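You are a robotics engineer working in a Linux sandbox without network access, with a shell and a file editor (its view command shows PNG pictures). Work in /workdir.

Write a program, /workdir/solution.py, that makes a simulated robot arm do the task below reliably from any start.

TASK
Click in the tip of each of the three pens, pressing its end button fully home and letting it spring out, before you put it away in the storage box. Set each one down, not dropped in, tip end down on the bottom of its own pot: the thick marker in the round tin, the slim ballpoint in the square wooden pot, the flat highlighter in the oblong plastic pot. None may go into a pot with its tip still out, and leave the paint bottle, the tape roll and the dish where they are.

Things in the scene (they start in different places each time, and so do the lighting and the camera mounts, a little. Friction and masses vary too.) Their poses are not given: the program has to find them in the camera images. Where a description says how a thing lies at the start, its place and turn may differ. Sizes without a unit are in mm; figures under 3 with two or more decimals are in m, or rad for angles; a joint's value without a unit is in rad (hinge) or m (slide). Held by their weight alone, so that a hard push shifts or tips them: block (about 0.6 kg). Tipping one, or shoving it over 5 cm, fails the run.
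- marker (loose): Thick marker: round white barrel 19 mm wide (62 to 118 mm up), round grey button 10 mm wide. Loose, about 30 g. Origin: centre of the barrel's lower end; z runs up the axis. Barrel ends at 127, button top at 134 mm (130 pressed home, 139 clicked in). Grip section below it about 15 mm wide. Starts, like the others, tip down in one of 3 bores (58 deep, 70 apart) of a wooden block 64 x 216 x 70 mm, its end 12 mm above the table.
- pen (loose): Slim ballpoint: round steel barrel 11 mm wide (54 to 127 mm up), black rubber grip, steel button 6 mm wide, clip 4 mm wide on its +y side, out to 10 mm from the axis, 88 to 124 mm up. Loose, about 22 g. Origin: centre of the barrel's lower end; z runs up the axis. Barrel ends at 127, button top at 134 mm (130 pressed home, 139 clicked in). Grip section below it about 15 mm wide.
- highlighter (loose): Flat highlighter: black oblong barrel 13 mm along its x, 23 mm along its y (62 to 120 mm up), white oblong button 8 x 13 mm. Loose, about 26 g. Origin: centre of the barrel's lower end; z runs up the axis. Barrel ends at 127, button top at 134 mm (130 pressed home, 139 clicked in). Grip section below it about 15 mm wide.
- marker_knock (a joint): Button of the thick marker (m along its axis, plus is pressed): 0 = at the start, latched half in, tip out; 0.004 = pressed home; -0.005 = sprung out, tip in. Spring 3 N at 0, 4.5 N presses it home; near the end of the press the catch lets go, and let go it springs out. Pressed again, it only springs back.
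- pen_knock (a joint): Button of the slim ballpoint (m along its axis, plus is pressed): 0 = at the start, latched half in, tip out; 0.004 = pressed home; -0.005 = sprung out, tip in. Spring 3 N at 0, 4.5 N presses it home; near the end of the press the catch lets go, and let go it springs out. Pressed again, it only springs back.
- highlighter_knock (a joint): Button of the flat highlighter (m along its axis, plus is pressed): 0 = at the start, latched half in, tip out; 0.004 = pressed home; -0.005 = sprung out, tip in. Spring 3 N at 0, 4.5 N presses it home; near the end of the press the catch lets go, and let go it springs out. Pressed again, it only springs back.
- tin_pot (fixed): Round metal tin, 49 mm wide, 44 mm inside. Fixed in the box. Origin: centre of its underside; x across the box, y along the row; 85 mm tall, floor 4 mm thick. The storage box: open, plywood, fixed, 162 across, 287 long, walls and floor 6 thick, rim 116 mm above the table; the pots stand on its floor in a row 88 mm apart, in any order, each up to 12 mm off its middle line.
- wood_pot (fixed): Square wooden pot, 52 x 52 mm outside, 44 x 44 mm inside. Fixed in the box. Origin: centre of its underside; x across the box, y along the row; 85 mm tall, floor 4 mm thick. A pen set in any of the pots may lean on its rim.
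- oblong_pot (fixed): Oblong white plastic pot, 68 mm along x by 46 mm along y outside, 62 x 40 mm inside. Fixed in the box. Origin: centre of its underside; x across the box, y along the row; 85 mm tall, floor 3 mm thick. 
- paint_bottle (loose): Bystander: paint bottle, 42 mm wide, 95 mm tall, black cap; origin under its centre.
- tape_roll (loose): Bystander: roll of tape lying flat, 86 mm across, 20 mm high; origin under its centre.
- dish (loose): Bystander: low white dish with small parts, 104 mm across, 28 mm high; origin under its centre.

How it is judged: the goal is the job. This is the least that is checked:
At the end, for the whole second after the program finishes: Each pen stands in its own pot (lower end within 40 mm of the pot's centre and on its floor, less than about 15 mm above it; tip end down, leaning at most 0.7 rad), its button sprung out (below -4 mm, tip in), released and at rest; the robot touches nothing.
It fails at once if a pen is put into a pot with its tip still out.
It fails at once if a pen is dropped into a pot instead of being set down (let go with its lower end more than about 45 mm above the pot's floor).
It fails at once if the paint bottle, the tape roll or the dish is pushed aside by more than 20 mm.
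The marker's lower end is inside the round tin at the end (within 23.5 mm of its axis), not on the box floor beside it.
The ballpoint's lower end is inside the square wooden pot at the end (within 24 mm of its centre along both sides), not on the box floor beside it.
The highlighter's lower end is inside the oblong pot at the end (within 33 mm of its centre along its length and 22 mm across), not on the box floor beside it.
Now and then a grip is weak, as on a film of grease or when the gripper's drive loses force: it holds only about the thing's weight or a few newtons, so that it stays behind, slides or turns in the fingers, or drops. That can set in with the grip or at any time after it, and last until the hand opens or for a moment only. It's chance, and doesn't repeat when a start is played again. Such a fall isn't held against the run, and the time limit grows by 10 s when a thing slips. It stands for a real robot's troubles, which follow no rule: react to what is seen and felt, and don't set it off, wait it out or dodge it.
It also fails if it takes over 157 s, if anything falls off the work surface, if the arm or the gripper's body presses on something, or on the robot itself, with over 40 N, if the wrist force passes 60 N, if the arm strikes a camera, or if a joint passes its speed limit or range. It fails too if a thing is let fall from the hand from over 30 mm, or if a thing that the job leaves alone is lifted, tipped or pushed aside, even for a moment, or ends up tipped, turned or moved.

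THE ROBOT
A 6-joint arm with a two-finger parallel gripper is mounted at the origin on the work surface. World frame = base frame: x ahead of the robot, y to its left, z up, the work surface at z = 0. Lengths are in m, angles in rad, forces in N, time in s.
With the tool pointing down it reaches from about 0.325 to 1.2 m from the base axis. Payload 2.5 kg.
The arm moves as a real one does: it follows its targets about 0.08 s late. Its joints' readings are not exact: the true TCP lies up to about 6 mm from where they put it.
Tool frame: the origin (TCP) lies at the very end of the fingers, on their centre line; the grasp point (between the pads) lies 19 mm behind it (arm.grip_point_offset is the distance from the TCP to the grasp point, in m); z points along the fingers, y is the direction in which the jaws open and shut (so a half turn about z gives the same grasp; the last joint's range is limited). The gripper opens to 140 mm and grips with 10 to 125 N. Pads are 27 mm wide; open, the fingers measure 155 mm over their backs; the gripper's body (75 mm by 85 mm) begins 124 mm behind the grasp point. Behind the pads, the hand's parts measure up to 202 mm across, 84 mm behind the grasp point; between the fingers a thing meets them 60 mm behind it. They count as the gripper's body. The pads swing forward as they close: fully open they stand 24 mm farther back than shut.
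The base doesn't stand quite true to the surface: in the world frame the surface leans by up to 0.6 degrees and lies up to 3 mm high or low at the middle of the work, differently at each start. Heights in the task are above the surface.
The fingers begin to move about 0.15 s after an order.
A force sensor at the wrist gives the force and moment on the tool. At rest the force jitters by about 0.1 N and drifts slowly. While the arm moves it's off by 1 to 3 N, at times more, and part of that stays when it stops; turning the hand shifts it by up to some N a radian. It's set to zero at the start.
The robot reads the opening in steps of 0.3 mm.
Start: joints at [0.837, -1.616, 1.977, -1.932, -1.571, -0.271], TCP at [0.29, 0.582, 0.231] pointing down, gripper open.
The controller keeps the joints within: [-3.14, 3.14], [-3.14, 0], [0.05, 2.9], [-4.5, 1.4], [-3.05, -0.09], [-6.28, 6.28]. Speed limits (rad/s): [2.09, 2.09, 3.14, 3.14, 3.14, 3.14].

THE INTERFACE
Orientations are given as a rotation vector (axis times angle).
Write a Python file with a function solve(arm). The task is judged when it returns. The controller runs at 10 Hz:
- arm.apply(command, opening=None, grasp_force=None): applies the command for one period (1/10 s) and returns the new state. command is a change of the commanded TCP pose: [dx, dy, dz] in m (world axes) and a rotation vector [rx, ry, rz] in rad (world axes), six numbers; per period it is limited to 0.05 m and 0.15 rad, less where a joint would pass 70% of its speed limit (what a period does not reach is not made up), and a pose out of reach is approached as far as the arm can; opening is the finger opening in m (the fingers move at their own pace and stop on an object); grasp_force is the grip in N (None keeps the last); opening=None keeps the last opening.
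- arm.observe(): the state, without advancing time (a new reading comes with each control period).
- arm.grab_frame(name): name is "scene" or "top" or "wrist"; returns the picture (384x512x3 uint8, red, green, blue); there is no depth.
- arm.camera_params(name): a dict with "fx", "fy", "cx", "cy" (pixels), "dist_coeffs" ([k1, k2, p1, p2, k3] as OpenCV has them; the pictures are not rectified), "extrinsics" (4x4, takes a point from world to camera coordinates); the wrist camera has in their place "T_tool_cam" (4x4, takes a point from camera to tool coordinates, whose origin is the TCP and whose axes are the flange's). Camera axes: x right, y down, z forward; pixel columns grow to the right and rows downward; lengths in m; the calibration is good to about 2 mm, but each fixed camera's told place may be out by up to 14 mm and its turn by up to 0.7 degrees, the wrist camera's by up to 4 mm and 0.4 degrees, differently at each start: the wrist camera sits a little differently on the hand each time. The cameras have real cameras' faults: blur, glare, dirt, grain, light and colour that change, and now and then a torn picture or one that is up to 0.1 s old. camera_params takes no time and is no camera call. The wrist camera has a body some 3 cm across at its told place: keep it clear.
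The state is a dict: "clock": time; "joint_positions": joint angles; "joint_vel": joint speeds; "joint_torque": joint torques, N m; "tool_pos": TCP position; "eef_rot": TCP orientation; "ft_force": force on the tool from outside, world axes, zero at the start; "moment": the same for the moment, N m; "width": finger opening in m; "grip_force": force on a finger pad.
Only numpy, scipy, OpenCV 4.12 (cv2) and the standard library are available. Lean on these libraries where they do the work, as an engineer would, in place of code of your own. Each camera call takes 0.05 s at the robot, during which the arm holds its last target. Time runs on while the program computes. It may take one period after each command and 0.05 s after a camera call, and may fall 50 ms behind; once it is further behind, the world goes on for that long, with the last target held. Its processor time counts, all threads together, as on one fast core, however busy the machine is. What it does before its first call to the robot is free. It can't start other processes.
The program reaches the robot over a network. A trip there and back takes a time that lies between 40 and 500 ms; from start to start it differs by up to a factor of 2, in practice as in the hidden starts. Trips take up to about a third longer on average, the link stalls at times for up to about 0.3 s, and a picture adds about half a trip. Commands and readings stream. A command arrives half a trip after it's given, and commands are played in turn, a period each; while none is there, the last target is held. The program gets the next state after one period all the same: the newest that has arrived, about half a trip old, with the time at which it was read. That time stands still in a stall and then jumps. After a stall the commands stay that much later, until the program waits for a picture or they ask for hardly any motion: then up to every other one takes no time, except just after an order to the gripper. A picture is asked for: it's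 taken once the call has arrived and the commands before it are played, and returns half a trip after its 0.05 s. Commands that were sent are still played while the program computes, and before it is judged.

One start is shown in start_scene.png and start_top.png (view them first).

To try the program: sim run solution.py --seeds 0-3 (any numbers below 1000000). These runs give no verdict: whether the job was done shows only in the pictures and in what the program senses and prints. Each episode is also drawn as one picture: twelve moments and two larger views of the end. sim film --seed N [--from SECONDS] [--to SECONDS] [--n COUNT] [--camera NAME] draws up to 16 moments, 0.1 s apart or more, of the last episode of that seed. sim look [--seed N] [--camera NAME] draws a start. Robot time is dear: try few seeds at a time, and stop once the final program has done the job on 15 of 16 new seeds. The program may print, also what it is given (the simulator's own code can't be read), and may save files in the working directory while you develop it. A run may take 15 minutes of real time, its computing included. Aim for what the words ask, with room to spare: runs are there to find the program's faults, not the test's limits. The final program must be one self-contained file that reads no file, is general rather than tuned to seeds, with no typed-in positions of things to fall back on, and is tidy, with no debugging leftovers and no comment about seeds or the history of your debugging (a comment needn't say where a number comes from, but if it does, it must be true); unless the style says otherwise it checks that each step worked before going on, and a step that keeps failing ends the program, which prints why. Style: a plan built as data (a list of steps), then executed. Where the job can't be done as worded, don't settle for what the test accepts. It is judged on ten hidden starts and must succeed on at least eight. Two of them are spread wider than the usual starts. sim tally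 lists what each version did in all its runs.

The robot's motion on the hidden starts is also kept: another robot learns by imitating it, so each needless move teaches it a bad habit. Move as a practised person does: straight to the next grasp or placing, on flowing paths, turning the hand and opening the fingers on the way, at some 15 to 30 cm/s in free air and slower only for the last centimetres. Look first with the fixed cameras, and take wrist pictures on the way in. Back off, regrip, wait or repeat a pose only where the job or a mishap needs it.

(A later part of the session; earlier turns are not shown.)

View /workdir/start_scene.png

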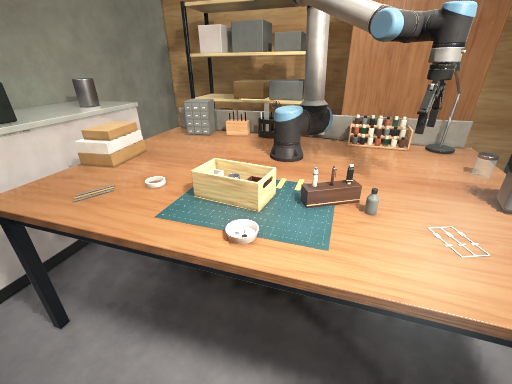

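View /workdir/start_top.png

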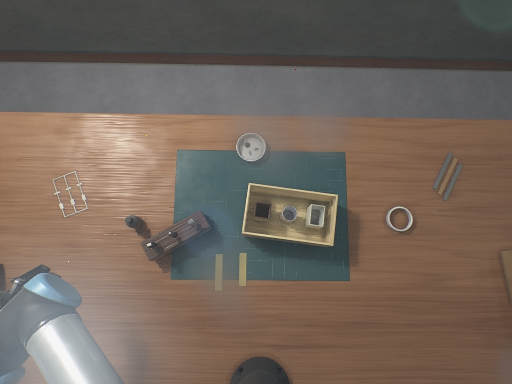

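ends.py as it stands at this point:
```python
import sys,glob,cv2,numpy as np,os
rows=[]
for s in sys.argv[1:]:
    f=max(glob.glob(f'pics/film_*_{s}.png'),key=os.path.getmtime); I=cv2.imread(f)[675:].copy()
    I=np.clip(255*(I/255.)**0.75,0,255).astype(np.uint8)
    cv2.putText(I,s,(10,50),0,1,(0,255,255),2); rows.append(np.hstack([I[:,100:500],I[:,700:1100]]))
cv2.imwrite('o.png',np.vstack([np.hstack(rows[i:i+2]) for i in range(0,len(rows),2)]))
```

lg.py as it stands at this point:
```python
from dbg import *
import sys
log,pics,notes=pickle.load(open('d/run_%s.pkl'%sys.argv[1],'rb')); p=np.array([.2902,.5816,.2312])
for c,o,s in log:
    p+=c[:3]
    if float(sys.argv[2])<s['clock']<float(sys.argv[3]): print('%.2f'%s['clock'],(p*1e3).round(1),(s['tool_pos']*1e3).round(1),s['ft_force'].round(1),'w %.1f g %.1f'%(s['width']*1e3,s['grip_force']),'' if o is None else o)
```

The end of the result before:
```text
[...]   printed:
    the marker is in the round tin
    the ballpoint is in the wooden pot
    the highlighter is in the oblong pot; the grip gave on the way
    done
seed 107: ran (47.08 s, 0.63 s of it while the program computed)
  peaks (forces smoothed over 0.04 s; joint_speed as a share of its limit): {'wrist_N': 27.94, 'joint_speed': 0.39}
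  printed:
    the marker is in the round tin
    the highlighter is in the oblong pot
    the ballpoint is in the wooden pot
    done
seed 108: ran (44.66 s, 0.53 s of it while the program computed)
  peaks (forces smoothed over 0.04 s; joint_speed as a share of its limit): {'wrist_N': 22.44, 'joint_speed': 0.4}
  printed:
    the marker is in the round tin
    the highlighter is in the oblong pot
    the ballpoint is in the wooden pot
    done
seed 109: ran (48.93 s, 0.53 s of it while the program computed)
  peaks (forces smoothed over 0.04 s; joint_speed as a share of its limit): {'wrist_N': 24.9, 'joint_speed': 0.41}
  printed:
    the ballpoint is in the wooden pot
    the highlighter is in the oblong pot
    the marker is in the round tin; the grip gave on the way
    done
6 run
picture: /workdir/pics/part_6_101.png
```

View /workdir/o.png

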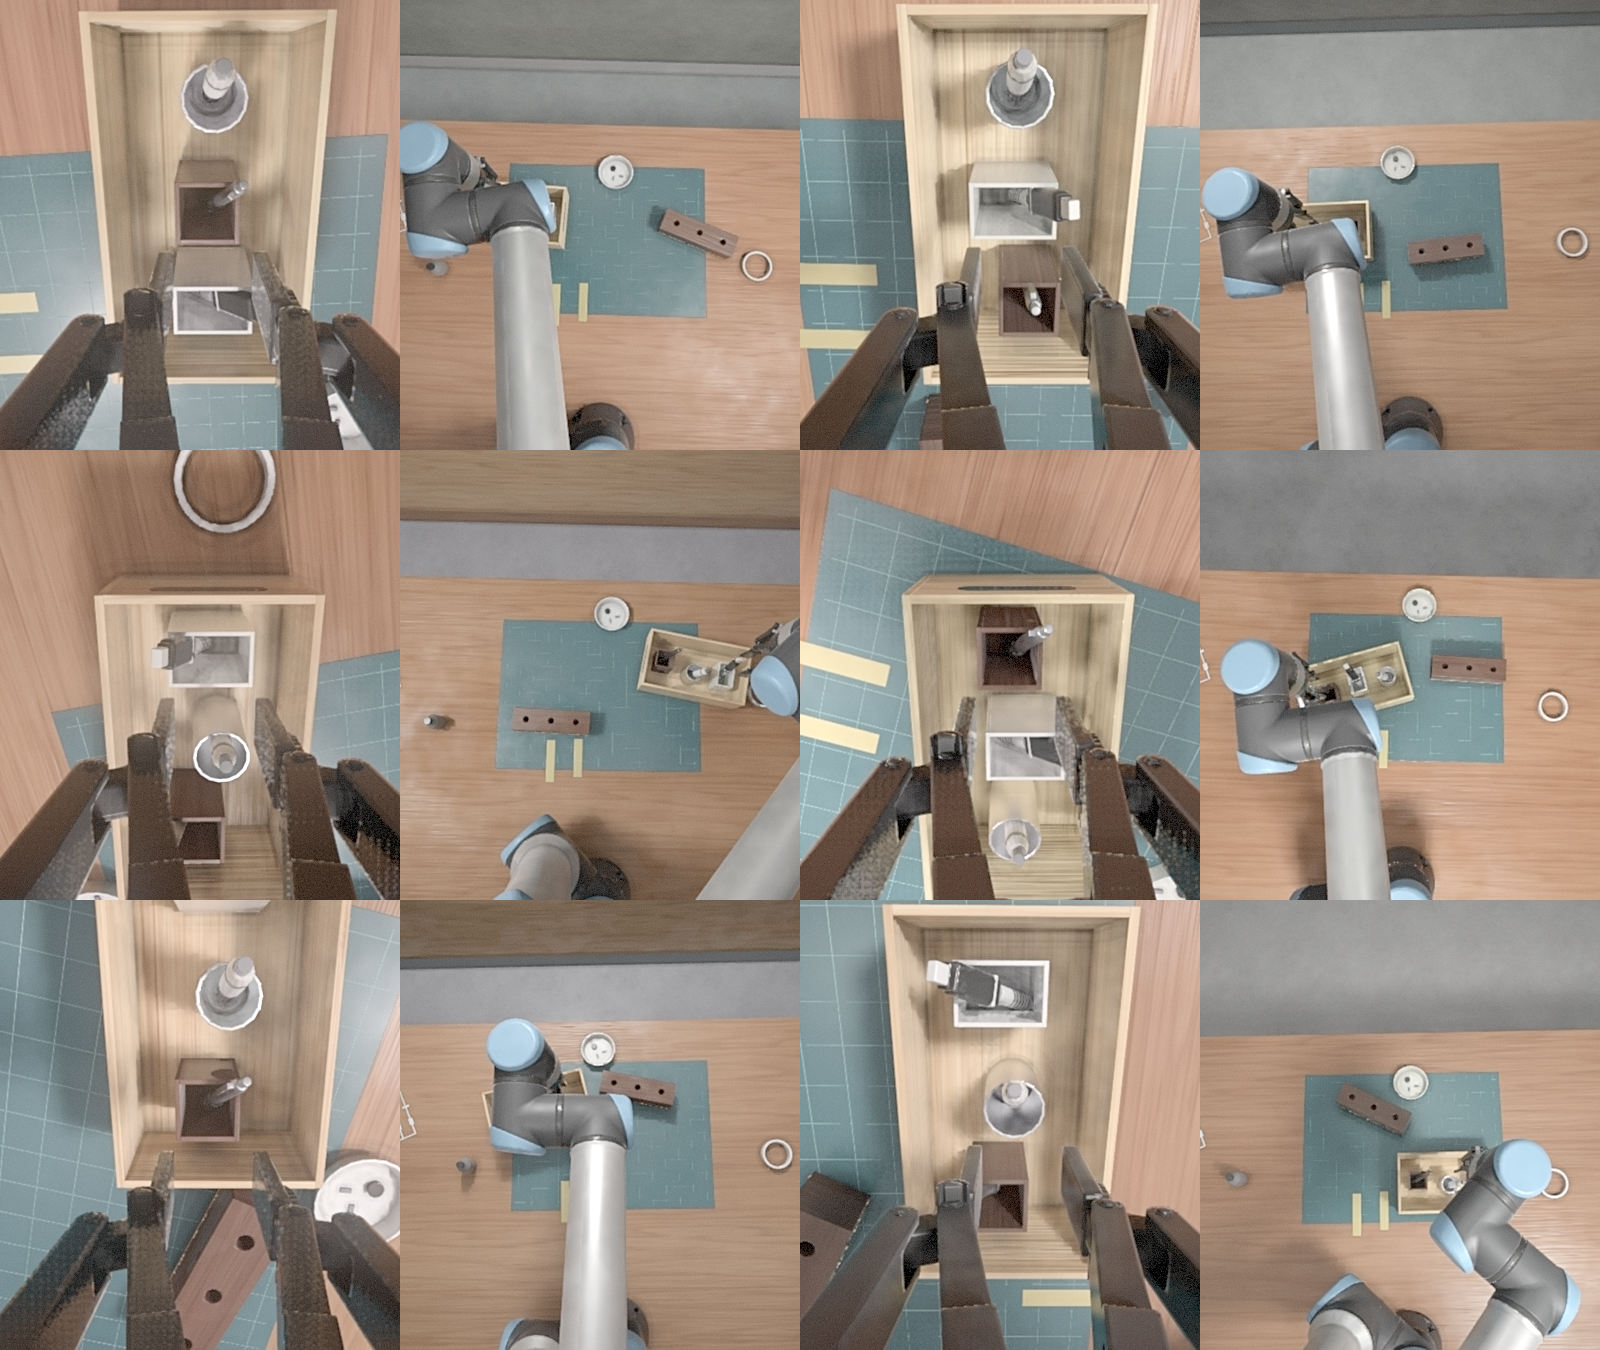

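```bash
cd /workdir && sim run solution.py --seeds 110-115 2>&1 | cut -c1-150 | grep -v drawn; python3 ends.py 110 111 112 113 114 115
```

View /workdir/o.png

```text
seed 110: ran (46.97 s, 0.66 s of it while the program computed)
  peaks (forces smoothed over 0.04 s; joint_speed as a share of its limit): {'wrist_N': 21.76, 'joint_speed': 0.41}
  printed:
    the ballpoint is in the wooden pot
    the highlighter is in the oblong pot
    the marker is in the round tin
    done
seed 111: ran (49.37 s, 0.62 s of it while the program computed)
  peaks (forces smoothed over 0.04 s; joint_speed as a share of its limit): {'wrist_N': 21.72, 'joint_speed': 0.37}
  printed:
    the highlighter is in the oblong pot
    the marker is in the round tin
    the ballpoint is in the wooden pot
    done
seed 112: ran (47.1 s, 0.64 s of it while the program computed)
  peaks (forces smoothed over 0.04 s; joint_speed as a share of its limit): {'wrist_N': 20.43, 'joint_speed': 0.42}
  printed:
    the marker is in the round tin
    the highlighter is in the oblong pot
    the ballpoint is in the wooden pot
    done
seed 113: ran (53.0 s, 0.53 s of it while the program computed)
  peaks (forces smoothed over 0.04 s; joint_speed as a share of its limit): {'wrist_N': 26.27, 'joint_speed': 0.39}
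  printed:
    the highlighter is in the oblong pot
    the ballpoint is in the wooden pot
    the marker is in the round tin
    done
seed 114: ran (53.13 s, 0.57 s of it while the program computed)
  peaks (forces smoothed over 0.04 s; joint_speed as a share of its limit): {'wrist_N': 20.48, 'joint_speed': 0.43}
  printed:
    the ballpoint is in the wooden pot
    the marker is in the round tin
    the highlighter is in the oblong pot; the grip gave on the way
    done
seed 115: ran (45.65 s, 0.69 s of it while the program computed)
  peaks (forces smoothed over 0.04 s; joint_speed as a share of its limit): {'wrist_N': 23.62, 'joint_speed': 0.42}
  printed:
    the highlighter is in the oblong pot
    the marker is in the round tin
    the ballpoint is in the wooden pot
    done
6 run
```

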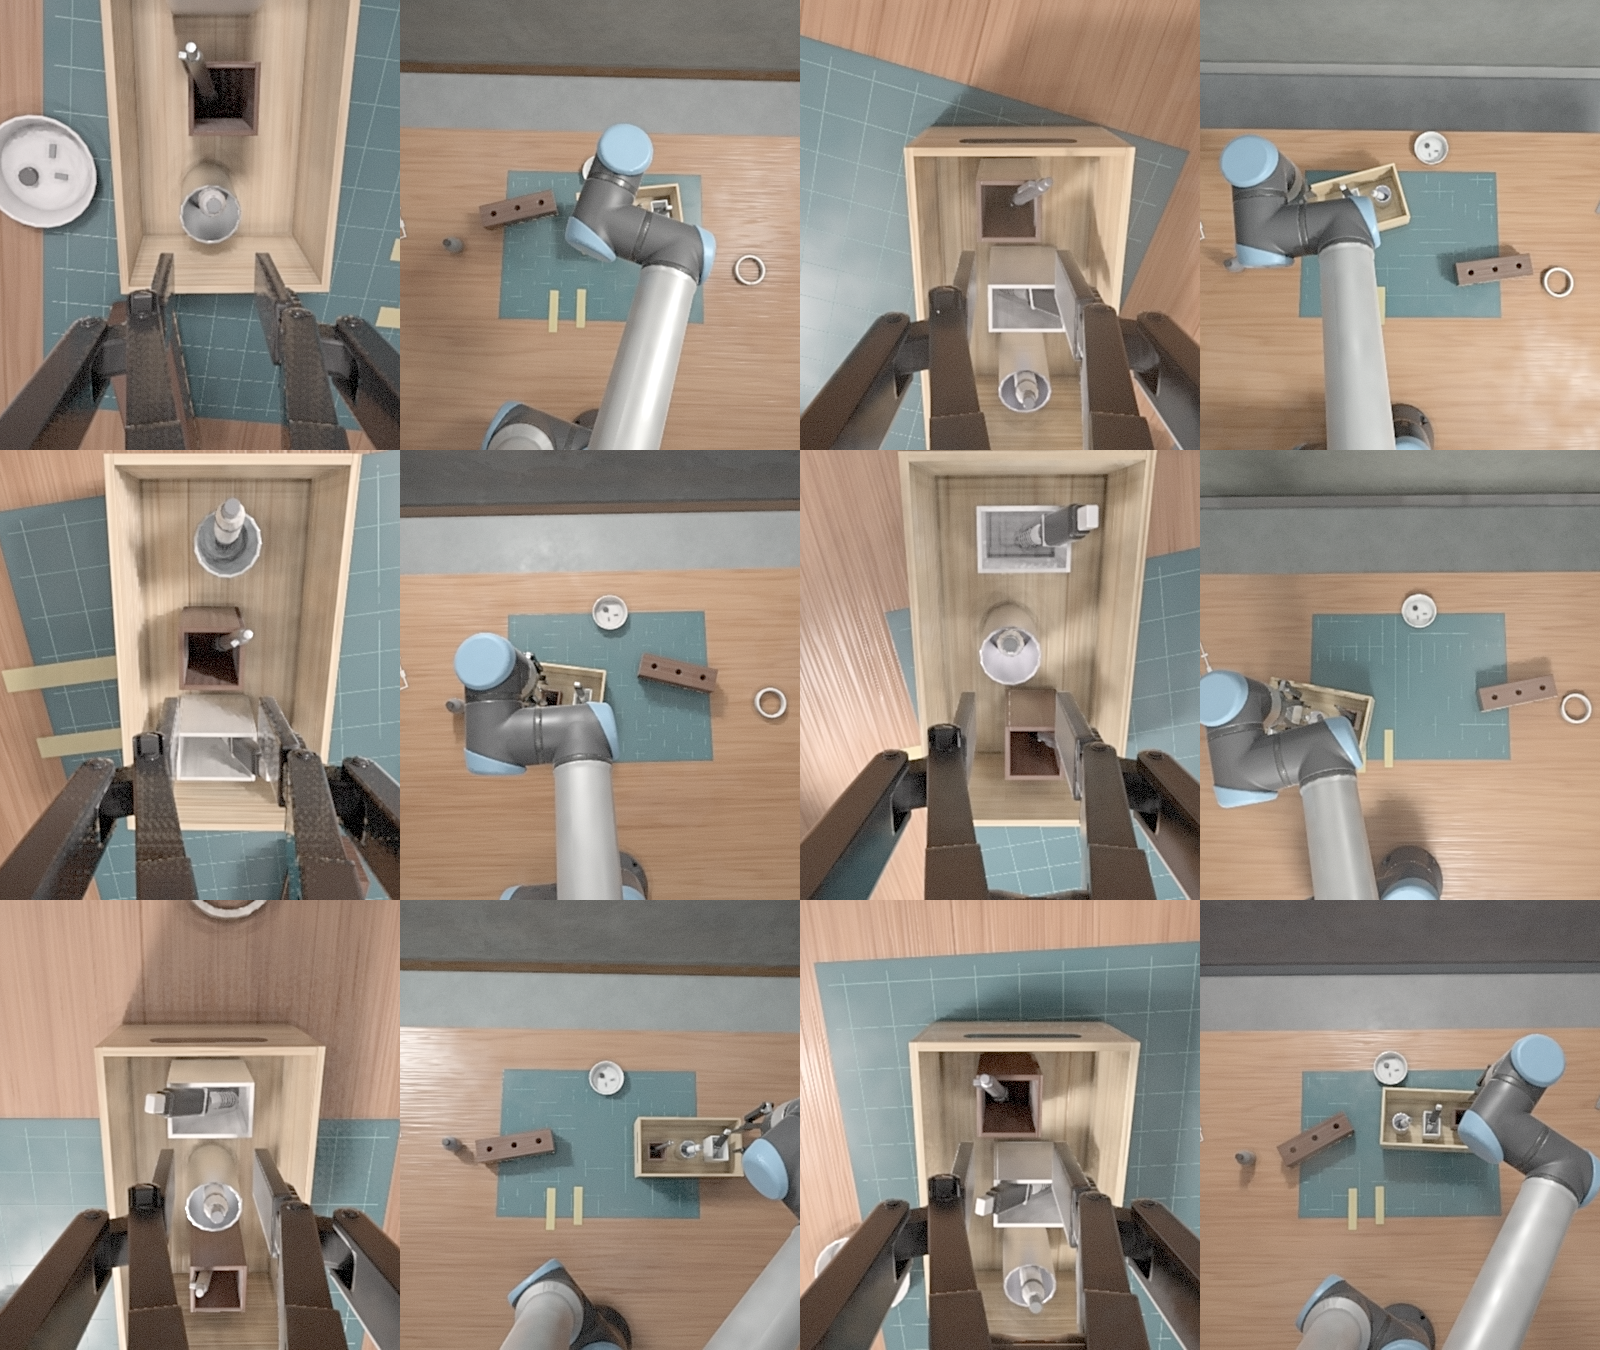

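```bash
cd /workdir && for p in "101 37" "102 37" "103 36" "108 36" "110 38" "106 38" "109 38" "113 44"; do set -- $p; sim film --seed $1 --from $2 --to $(($2+1)) --n 1 --camera top | tail -1; done > fl.txt; sim film --seed 114 --from 41 --to 52 --n 12 --camera wrist; python3 - <<'E'
import cv2,numpy as np
fs=[l.split()[-1] for l in open('fl.txt')]
Is=[cv2.imread(f) for f in fs]; print([I.shape for I in Is])
o=[]
for f,I in zip(fs,Is):
    ys,xs=np.nonzero(I.sum(2)>0); I=I[:ys.max()+1,:xs.max()+1]; h,w=I.shape[:2]
    I=cv2.resize(I[int(.3*h):int(.8*h),int(.15*w):int(.9*w)],(800,400),interpolation=cv2.INTER_CUBIC)
    I=np.clip(255*(I/255.)**0.75,0,255).astype(np.uint8); cv2.putText(I,f[-7:-4],(10,30),0,1,(0,255,255),2); o.append(I)
cv2.imwrite('o.png',np.vstack([np.hstack(o[i:i+2]) for i in range(0,8,2)]))
E
sim tally | tail -12
```

View /workdir/o.png

```text
picture: /workdir/pics/part_15_114.png
[(450, 1200, 3), (450, 1200, 3), (450, 1200, 3), (450, 1200, 3), (450, 1200, 3), (450, 1200, 3), (450, 1200, 3), (450, 1200, 3)]
version 10, probe.py: 6 runs, on seeds 16-21; peak wrist force 25 N, highest fall 0 mm, largest shift of a thing to be left alone 0 mm
version 11, probe.py: 5 runs, on seeds 22-26; peak wrist force 13 N, highest fall 143 mm, largest shift of a thing to be left alone 0 mm
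version 12, probe.py: 3 runs, on seeds 27-29; peak wrist force 61 N, highest fall 0 mm, largest shift of a thing to be left alone 0 mm
version 13, dev.py: 4 runs, on seeds 30-33; peak wrist force 60 N, highest fall 115 mm, largest shift of a thing to be left alone 3 mm
version 14, probe.py: 5 runs, on seeds 33-37; peak wrist force 10 N, highest fall 0 mm, largest shift of a thing to be left alone 0 mm
version 15, dev.py: 5 runs, on seeds 32,38-41; peak wrist force 63 N, highest fall 141 mm, largest shift of a thing to be left alone 1 mm
version 16, dev.py: 1 runs, on seeds 41; peak wrist force 10 N, highest fall 70 mm, largest shift of a thing to be left alone 0 mm
version 17, dev.py: 1 runs, on seeds 38; peak wrist force 64 N, highest fall 67 mm, largest shift of a thing to be left alone 0 mm
version 18, dev.py: 4 runs, on seeds 32,38-39,41; peak wrist force 27 N, highest fall 112 mm, largest shift of a thing to be left alone 1 mm
version 19, dev.py: 3 runs, on seeds 42-44; peak wrist force 25 N, highest fall 0 mm, largest shift of a thing to be left alone 0 mm
version 20, dev.py: 2 runs, on seeds 31,39; peak wrist force 22 N, highest fall 115 mm, largest shift of a thing to be left alone 3 mm
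version 21, solution.py as it stands: 16 runs, on seeds 100-115; peak wrist force 28 N, highest fall 0 mm, largest shift of a thing to be left alone 3 mm
```

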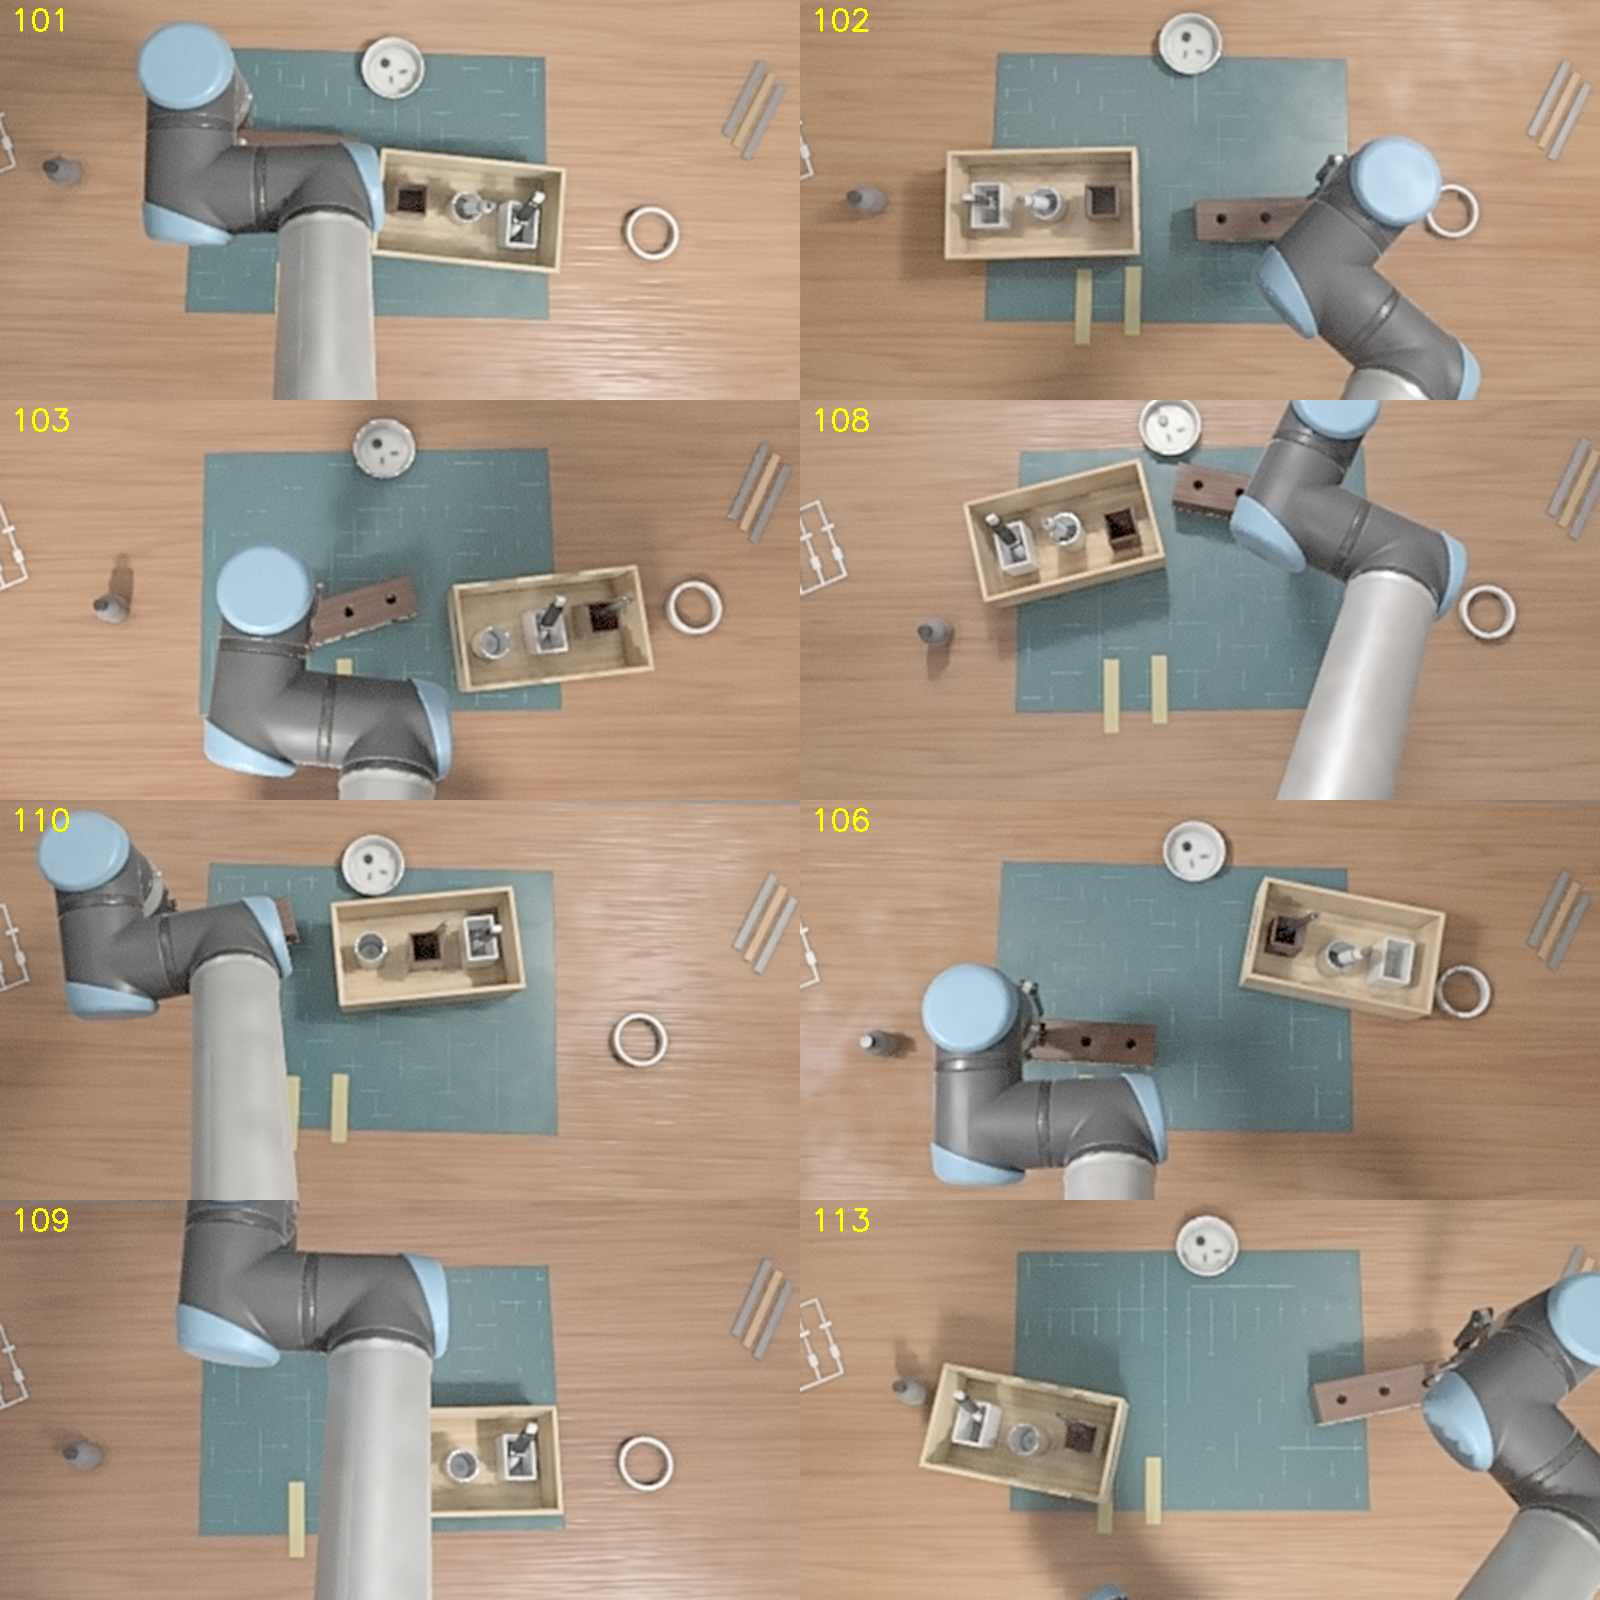

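```bash
cd /workdir && sim tally | head -11; for s in $(seq 100 115) 31; do a=$(sim film --seed $s --from 0 --to 200 --n 2 --camera top | tail -1); echo $s ${a##* }; done > fl.txt; head -3 fl.txt; python3 - <<'E'
import cv2,numpy as np
o=[]
for l in open('fl.txt'):
    s,f=l.split(); I=cv2.imread(f); A,B=I[:450,:600].astype(np.float32).mean(2),I[:450,600:1200].astype(np.float32).mean(2)
    d=np.log(A+10)-np.log(B+10); d-=cv2.GaussianBlur(d,(0,0),8); d=cv2.GaussianBlur(d,(0,0),.8)
    D=np.clip(128+d*500,0,255).astype(np.uint8)[130:350,70:570].copy(); cv2.putText(D,s,(5,20),0,.7,255,2); o.append(D)
o.append(o[-1]*0)
cv2.imwrite('o.png',np.vstack([np.hstack(o[i:i+3]) for i in range(0,18,3)]))
E
```

View /workdir/o.png

```text
versions 1-9: 33 runs
version 10, probe.py: 6 runs, on seeds 16-21; peak wrist force 25 N, highest fall 0 mm, largest shift of a thing to be left alone 0 mm
version 11, probe.py: 5 runs, on seeds 22-26; peak wrist force 13 N, highest fall 143 mm, largest shift of a thing to be left alone 0 mm
version 12, probe.py: 3 runs, on seeds 27-29; peak wrist force 61 N, highest fall 0 mm, largest shift of a thing to be left alone 0 mm
version 13, dev.py: 4 runs, on seeds 30-33; peak wrist force 60 N, highest fall 115 mm, largest shift of a thing to be left alone 3 mm
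version 14, probe.py: 5 runs, on seeds 33-37; peak wrist force 10 N, highest fall 0 mm, largest shift of a thing to be left alone 0 mm
version 15, dev.py: 5 runs, on seeds 32,38-41; peak wrist force 63 N, highest fall 141 mm, largest shift of a thing to be left alone 1 mm
version 16, dev.py: 1 runs, on seeds 41; peak wrist force 10 N, highest fall 70 mm, largest shift of a thing to be left alone 0 mm
version 17, dev.py: 1 runs, on seeds 38; peak wrist force 64 N, highest fall 67 mm, largest shift of a thing to be left alone 0 mm
version 18, dev.py: 4 runs, on seeds 32,38-39,41; peak wrist force 27 N, highest fall 112 mm, largest shift of a thing to be left alone 1 mm
version 19, dev.py: 3 runs, on seeds 42-44; peak wrist force 25 N, highest fall 0 mm, largest shift of a thing to be left alone 0 mm
100 /workdir/pics/part_16_100.png
101 /workdir/pics/part_17_101.png
102 /workdir/pics/part_18_102.png
```

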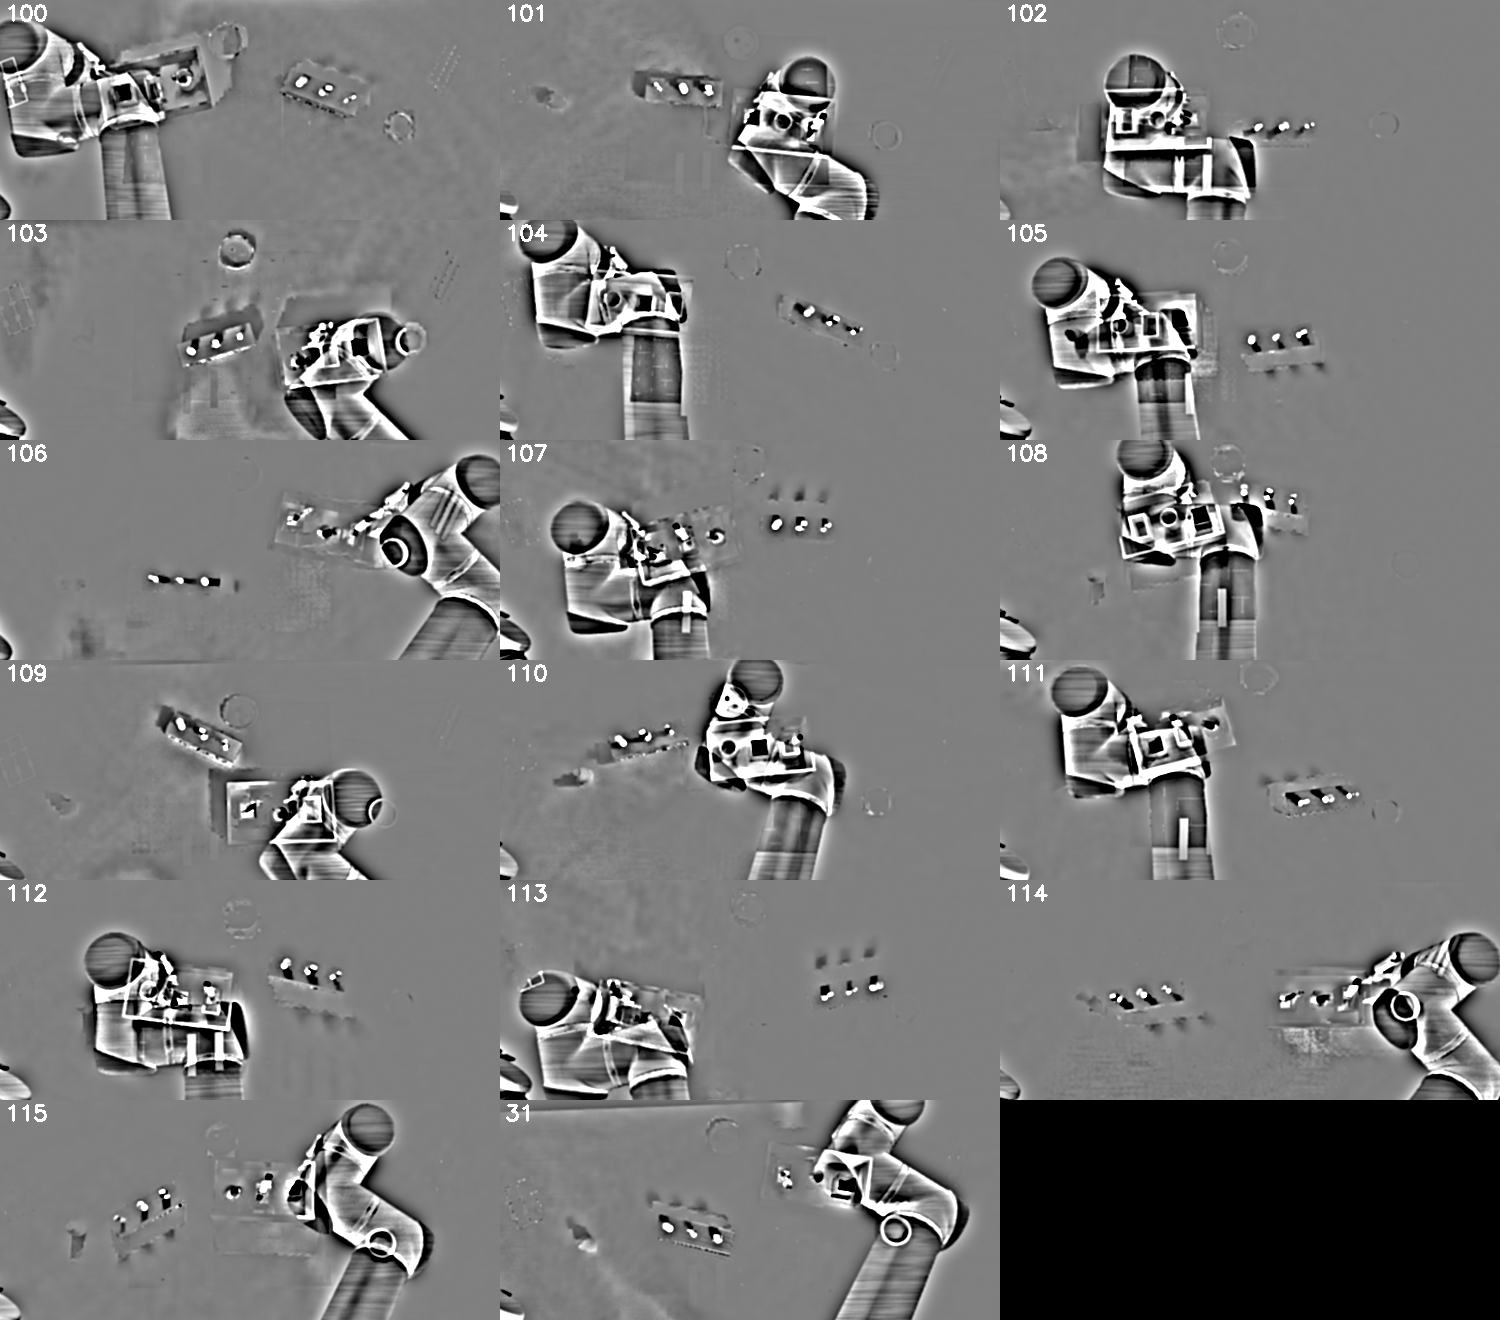

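```bash
cd /workdir && python3 - <<'E'
import cv2,numpy as np
blk={100:(325,88),101:(185,90),102:(285,128),103:(218,122),104:(322,98),105:(280,128),106:(185,140),107:(300,88),109:(205,78),110:(145,82),111:(315,135),112:(308,108),113:(348,112),114:(150,122),115:(150,128),31:(195,132)}
dish={100:(230,38),101:(240,45),102:(236,30),103:(237,30),104:(242,42),105:(230,37),106:(245,32),107:(248,24),108:(228,22),109:(238,50),111:(258,18),112:(243,38),113:(248,28),115:(222,38),31:(222,32)}
F={int(l.split()[0]):l.split()[1] for l in open('fl.txt')}
def reg(A,B,c,h,w,pens):
    x,y=c[0]+70,c[1]+130
    a,b=[np.log(I[y-h:y+h,x-w:x+w]+10) for I in (A,B)]
    a,b=[I-cv2.GaussianBlur(I,(0,0),3) for I in (a,b)]
    m=np.ones(a.shape,np.uint8)
    if pens: m=1-cv2.dilate((np.abs(cv2.GaussianBlur(a-b,(0,0),1))>.12).astype(np.uint8),np.ones((7,7)))
    try: cc,W=cv2.findTransformECC(a,b,np.eye(2,3,dtype=np.float32),cv2.MOTION_TRANSLATION,(3,100,1e-5),m,3)
    except cv2.error: return None
    return np.round(W[:,2]*2.8,1),round(cc,2)
for s,f in F.items():
    I=cv2.imread(f).astype(np.float32).mean(2); A,B=I[:450,:600],I[:450,600:]
    print(s,'block',reg(A,B,blk[s],28,48,1) if s in blk else '', 'dish',reg(A,B,dish[s],22,22,0) if s in dish else '')
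E
python3 lg.py 0.04627 17.5 20.2 | cut -c1-120
```

```text
100 block (array([ 0. , -0.1], dtype=float32), 0.81) dish (array([-0. ,  0.2], dtype=float32), 0.97)
101 block (array([-0.2,  0.4], dtype=float32), 0.91) dish (array([-0.1,  0. ], dtype=float32), 1.0)
102 block (array([ 0. , -0.4], dtype=float32), 0.98) dish (array([-0. , -0.1], dtype=float32), 1.0)
103 block (array([0.4, 0.5], dtype=float32), 0.82) dish (array([ 0.3, -0.5], dtype=float32), 0.89)
104 block (array([-0.1, -0.1], dtype=float32), 0.99) dish (array([0., 0.], dtype=float32), 1.0)
105 block (array([0.1, 0.1], dtype=float32), 0.94) dish (array([-0.,  0.], dtype=float32), 1.0)
106 block (array([0. , 0.1], dtype=float32), 0.99) dish (array([ 0., -0.], dtype=float32), 1.0)
107 block (array([0.1, 0. ], dtype=float32), 0.99) dish (array([ 0.1, -0. ], dtype=float32), 0.99)
108 block  dish (array([0.1, 0. ], dtype=float32), 0.99)
109 block (array([-0.1,  0.1], dtype=float32), 0.92) dish (array([-0. , -0.1], dtype=float32), 0.98)
110 block (array([0.2, 0.2], dtype=float32), 0.95) dish 
111 block (array([-0.2, -0.4], dtype=float32), 0.97) dish (array([ 0., -0.], dtype=float32), 1.0)
112 block (array([0.1, 0.2], dtype=float32), 0.98) dish (array([-0.,  0.], dtype=float32), 1.0)
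113 block (array([ 0., -0.], dtype=float32), 0.99) dish (array([-0.1,  0.1], dtype=float32), 1.0)
114 block (array([-0., -0.], dtype=float32), 0.98) dish 
115 block (array([0.3, 0.1], dtype=float32), 0.95) dish (array([-0.,  0.], dtype=float32), 1.0)
31 block (array([-0.4,  1.1], dtype=float32), 0.91) dish (array([-0.2,  0. ], dtype=float32), 0.99)
17.57 [484.6  58.7 150.7] [484.8  58.7 146.3] [-0.9 -1.   2.8] w -0.0 g 1.6 
17.70 [484.6  58.7 150.7] [484.9  58.6 150.1] [-0.7 -0.6  2.9] w -0.0 g 1.3 
17.81 [484.6  58.7 152.2] [484.9  58.6 151.1] [-0.5 -0.7  2.6] w -0.0 g 1.2 0.042
17.88 [484.6  58.7 155.3] [484.8  58.7 151. ] [-0.3 -0.7  2.2] w -0.0 g 1.2 
18.01 [484.6  58.7 157.2] [484.7  58.7 151.8] [-0.7 -0.4  2.1] w -0.0 g 1.1 
18.10 [484.6  58.7 154.9] [484.7  58.7 153.9] [-0.7 -0.9 -0.5] w 13.9 g 0.0 
18.21 [484.6  58.7 148.9] [484.6  58.7 156.4] [-0.7 -0.6  0.2] w 40.4 g 0.0 
18.31 [484.6  58.7 138.9] [484.8  58.7 156.1] [-0.8 -0.4  0.2] w 42.0 g 0.0 
18.39 [484.6  58.7 127.5] [484.8  58.7 152.5] [-0.8 -0.2  0.2] w 42.0 g 0.0 
18.50 [484.6  58.7 117.6] [484.8  58.7 144.1] [-0.6 -0.6  0.2] w 42.0 g 0.0 
18.60 [484.6  58.7 111.5] [484.7  58.7 133.4] [-0.1 -0.2 -0.3] w 42.0 g 0.0 
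18.71 [484.6  58.7 109.2] [484.6  58.7 121.8] [-0.2 -0.1  0. ] w 42.0 g 0.0 
18.81 [484.6  58.7 109.2] [484.4  58.8 114. ] [-0.8 -0.8 -0.7] w 42.0 g 0.0 0.0
18.91 [484.6  58.7 109.2] [484.4  58.7 110.1] [-0.4 -0.3 -0.2] w 42.0 g 0.0 
19.01 [484.6  58.7 109.2] [484.4  58.7 109.1] [-0.7 -0.7  0.3] w 42.0 g 0.0 
19.10 [484.6  58.7 109.2] [484.6  58.7 109.2] [-0.7 -0.8  0. ] w 28.1 g 0.1 
19.20 [484.6  58.7 109.2] [484.7  58.7 109.3] [-0.2 -0.8 -0.3] w 12.6 g 9.7 
19.31 [484.6  58.7 110.8] [484.7  58.7 109.3] [-0.1 -0.7  0.1] w 12.6 g 9.8 
19.41 [484.6  58.7 115.3] [484.7  58.7 109.3] [-0.1 -0.7 -0. ] w 12.6 g 9.8 
19.50 [484.6  58.7 124.7] [484.6  58.7 110. ] [-0.2 -0.6 -0.6] w 12.6 g 9.8 
19.60 [484.6  58.7 139.2] [484.5  58.7 112.9] [ 0.1 -1.  -0.9] w 12.6 g 9.9 
19.67 [484.6  58.7 158.9] [484.4  58.8 116.9] [ 0.5 -0.2 -1.8] w 12.6 g 10.0 
19.80 [484.6  58.7 182.8] [484.4  58.8 131.7] [ 0.9 -0.2 -2. ] w 12.6 g 9.6 
19.89 [484.7  58.5 209. ] [484.4  58.8 144.4] [-0.4 -0.9 -1.9] w 12.6 g 9.8 
20.00 [487.5  55.5 231.9] [484.5  58.7 166.5] [-0.6 -0.2 -1.3] w 12.6 g 9.7 
20.11 [493.7  48.6 249.6] [484.7  58.6 193.4] [-0.5 -1.1 -0.8] w 12.6 g 9.7
```

```bash
cd /workdir && for s in 31 106 103 113 104 112 111 109 114 115; do a=$(sim film --seed $s --from 0 --to 12 --n 2 --camera top | tail -1); echo $s ${a##* }; done > fl2.txt; python3 - <<'E'
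import cv2,numpy as np
o=[]
for l in open('fl2.txt'):
    s,f=l.split(); I=cv2.imread(f); A,B=I[:450,:600].astype(np.float32).mean(2),I[:450,600:1200].astype(np.float32).mean(2)
    d=np.log(A+10)-np.log(B+10); d-=cv2.GaussianBlur(d,(0,0),8); d=cv2.GaussianBlur(d,(0,0),.8)
    D=np.clip(128+d*500,0,255).astype(np.uint8)[130:350,70:570].copy(); D=cv2.resize(D,None,fx=1.5,fy=1.5); cv2.putText(D,s,(5,20),0,.7,255,2); o.append(D)
cv2.imwrite('o.png',np.vstack([np.hstack(o[i:i+2]) for i in range(0,10,2)]))
E
```

View /workdir/o.png

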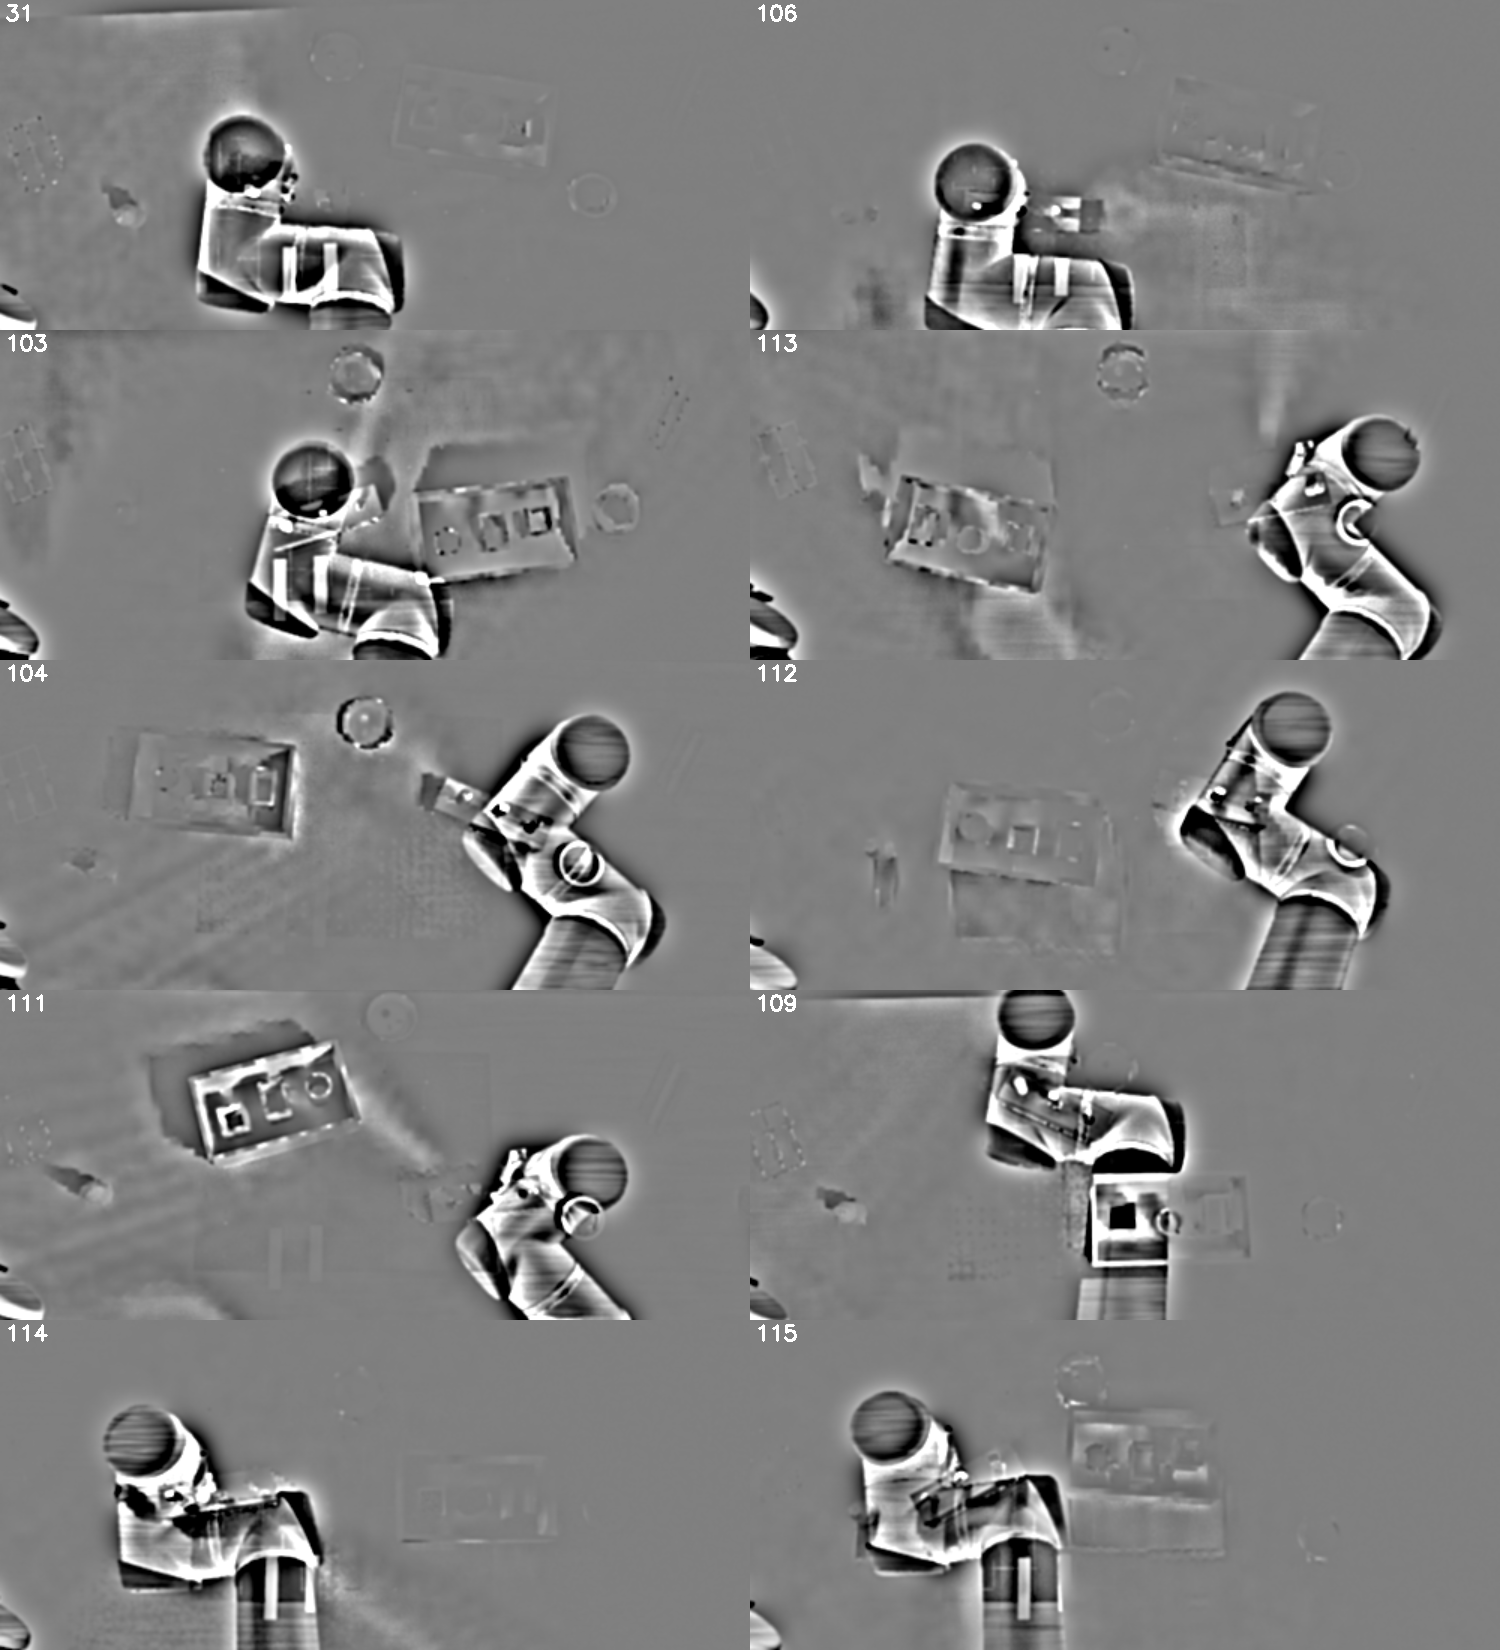

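```bash
cd /workdir && python3 - <<'E'
import cv2,numpy as np
blk={100:(325,88),101:(185,90),102:(285,128),103:(218,122),104:(322,98),105:(280,128),106:(185,140),107:(300,88),108:(280,72),109:(205,78),110:(145,82),111:(315,135),112:(308,108),113:(348,112),114:(150,122),115:(150,128),31:(195,132)}
F={int(l.split()[0]):l.split()[1] for l in open('fl.txt')}
for s,f in F.items():
    I=cv2.imread(f).astype(np.float32).mean(2); A,B=I[:450,:600],I[:450,600:]
    x,y=blk[s][0]+70,blk[s][1]+130;h,w=28,48
    a,b=[np.log(I[y-h:y+h,x-w:x+w]+10) for I in (A,B)]
    a,b=[I-cv2.GaussianBlur(I,(0,0),3) for I in (a,b)]
    m=1-cv2.dilate((np.abs(cv2.GaussianBlur(a-b,(0,0),1))>.12).astype(np.uint8),np.ones((7,7)))
    try: cc,W=cv2.findTransformECC(a,b,np.eye(2,3,dtype=np.float32),cv2.MOTION_EUCLIDEAN,(3,100,1e-5),m,3)
    except cv2.error: print(s,None); continue
    P=np.array([[w-38,h,1],[w+38,h,1]]); print(s,np.round((P@W.T-P[:,:2])*2.8,1).tolist(),round(cc,2))
E
grep -n -i -E "seed|debug|log\(|open\(" solution.py; sim tally | tail -1
```

```text
100 [[0.0, -0.1], [0.0, -0.1]] 0.81
101 [[-0.2, 0.4], [-0.2, 0.4]] 0.91
102 [[0.0, -0.7], [0.0, 0.1]] 0.98
103 [[0.4, 0.4], [0.4, 0.7]] 0.82
104 [[-0.1, -0.2], [-0.1, -0.1]] 0.99
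105 [[0.0, 0.2], [0.0, -0.1]] 0.94
106 [[0.1, 0.0], [0.1, 0.1]] 0.99
107 [[0.1, -0.0], [0.1, 0.1]] 0.99
108 [[0.2, 0.5], [0.2, -0.3]] 0.95
109 [[0.2, 0.8], [0.2, 0.1]] 0.92
110 [[0.2, 0.2], [0.2, 0.1]] 0.95
111 [[-0.2, -0.8], [-0.2, -0.1]] 0.97
112 [[0.1, 0.2], [0.1, 0.1]] 0.98
113 [[0.0, 0.1], [0.0, -0.1]] 0.99
114 [[-0.0, 0.0], [-0.0, -0.1]] 0.98
115 [[0.3, 0.0], [0.3, 0.2]] 0.95
31 [[-0.5, -0.3], [-0.5, 2.5]] 0.94
version 21, solution.py as it stands: 16 runs, on seeds 100-115; peak wrist force 28 N, highest fall 0 mm, largest shift of a thing to be left alone 3 mm
```

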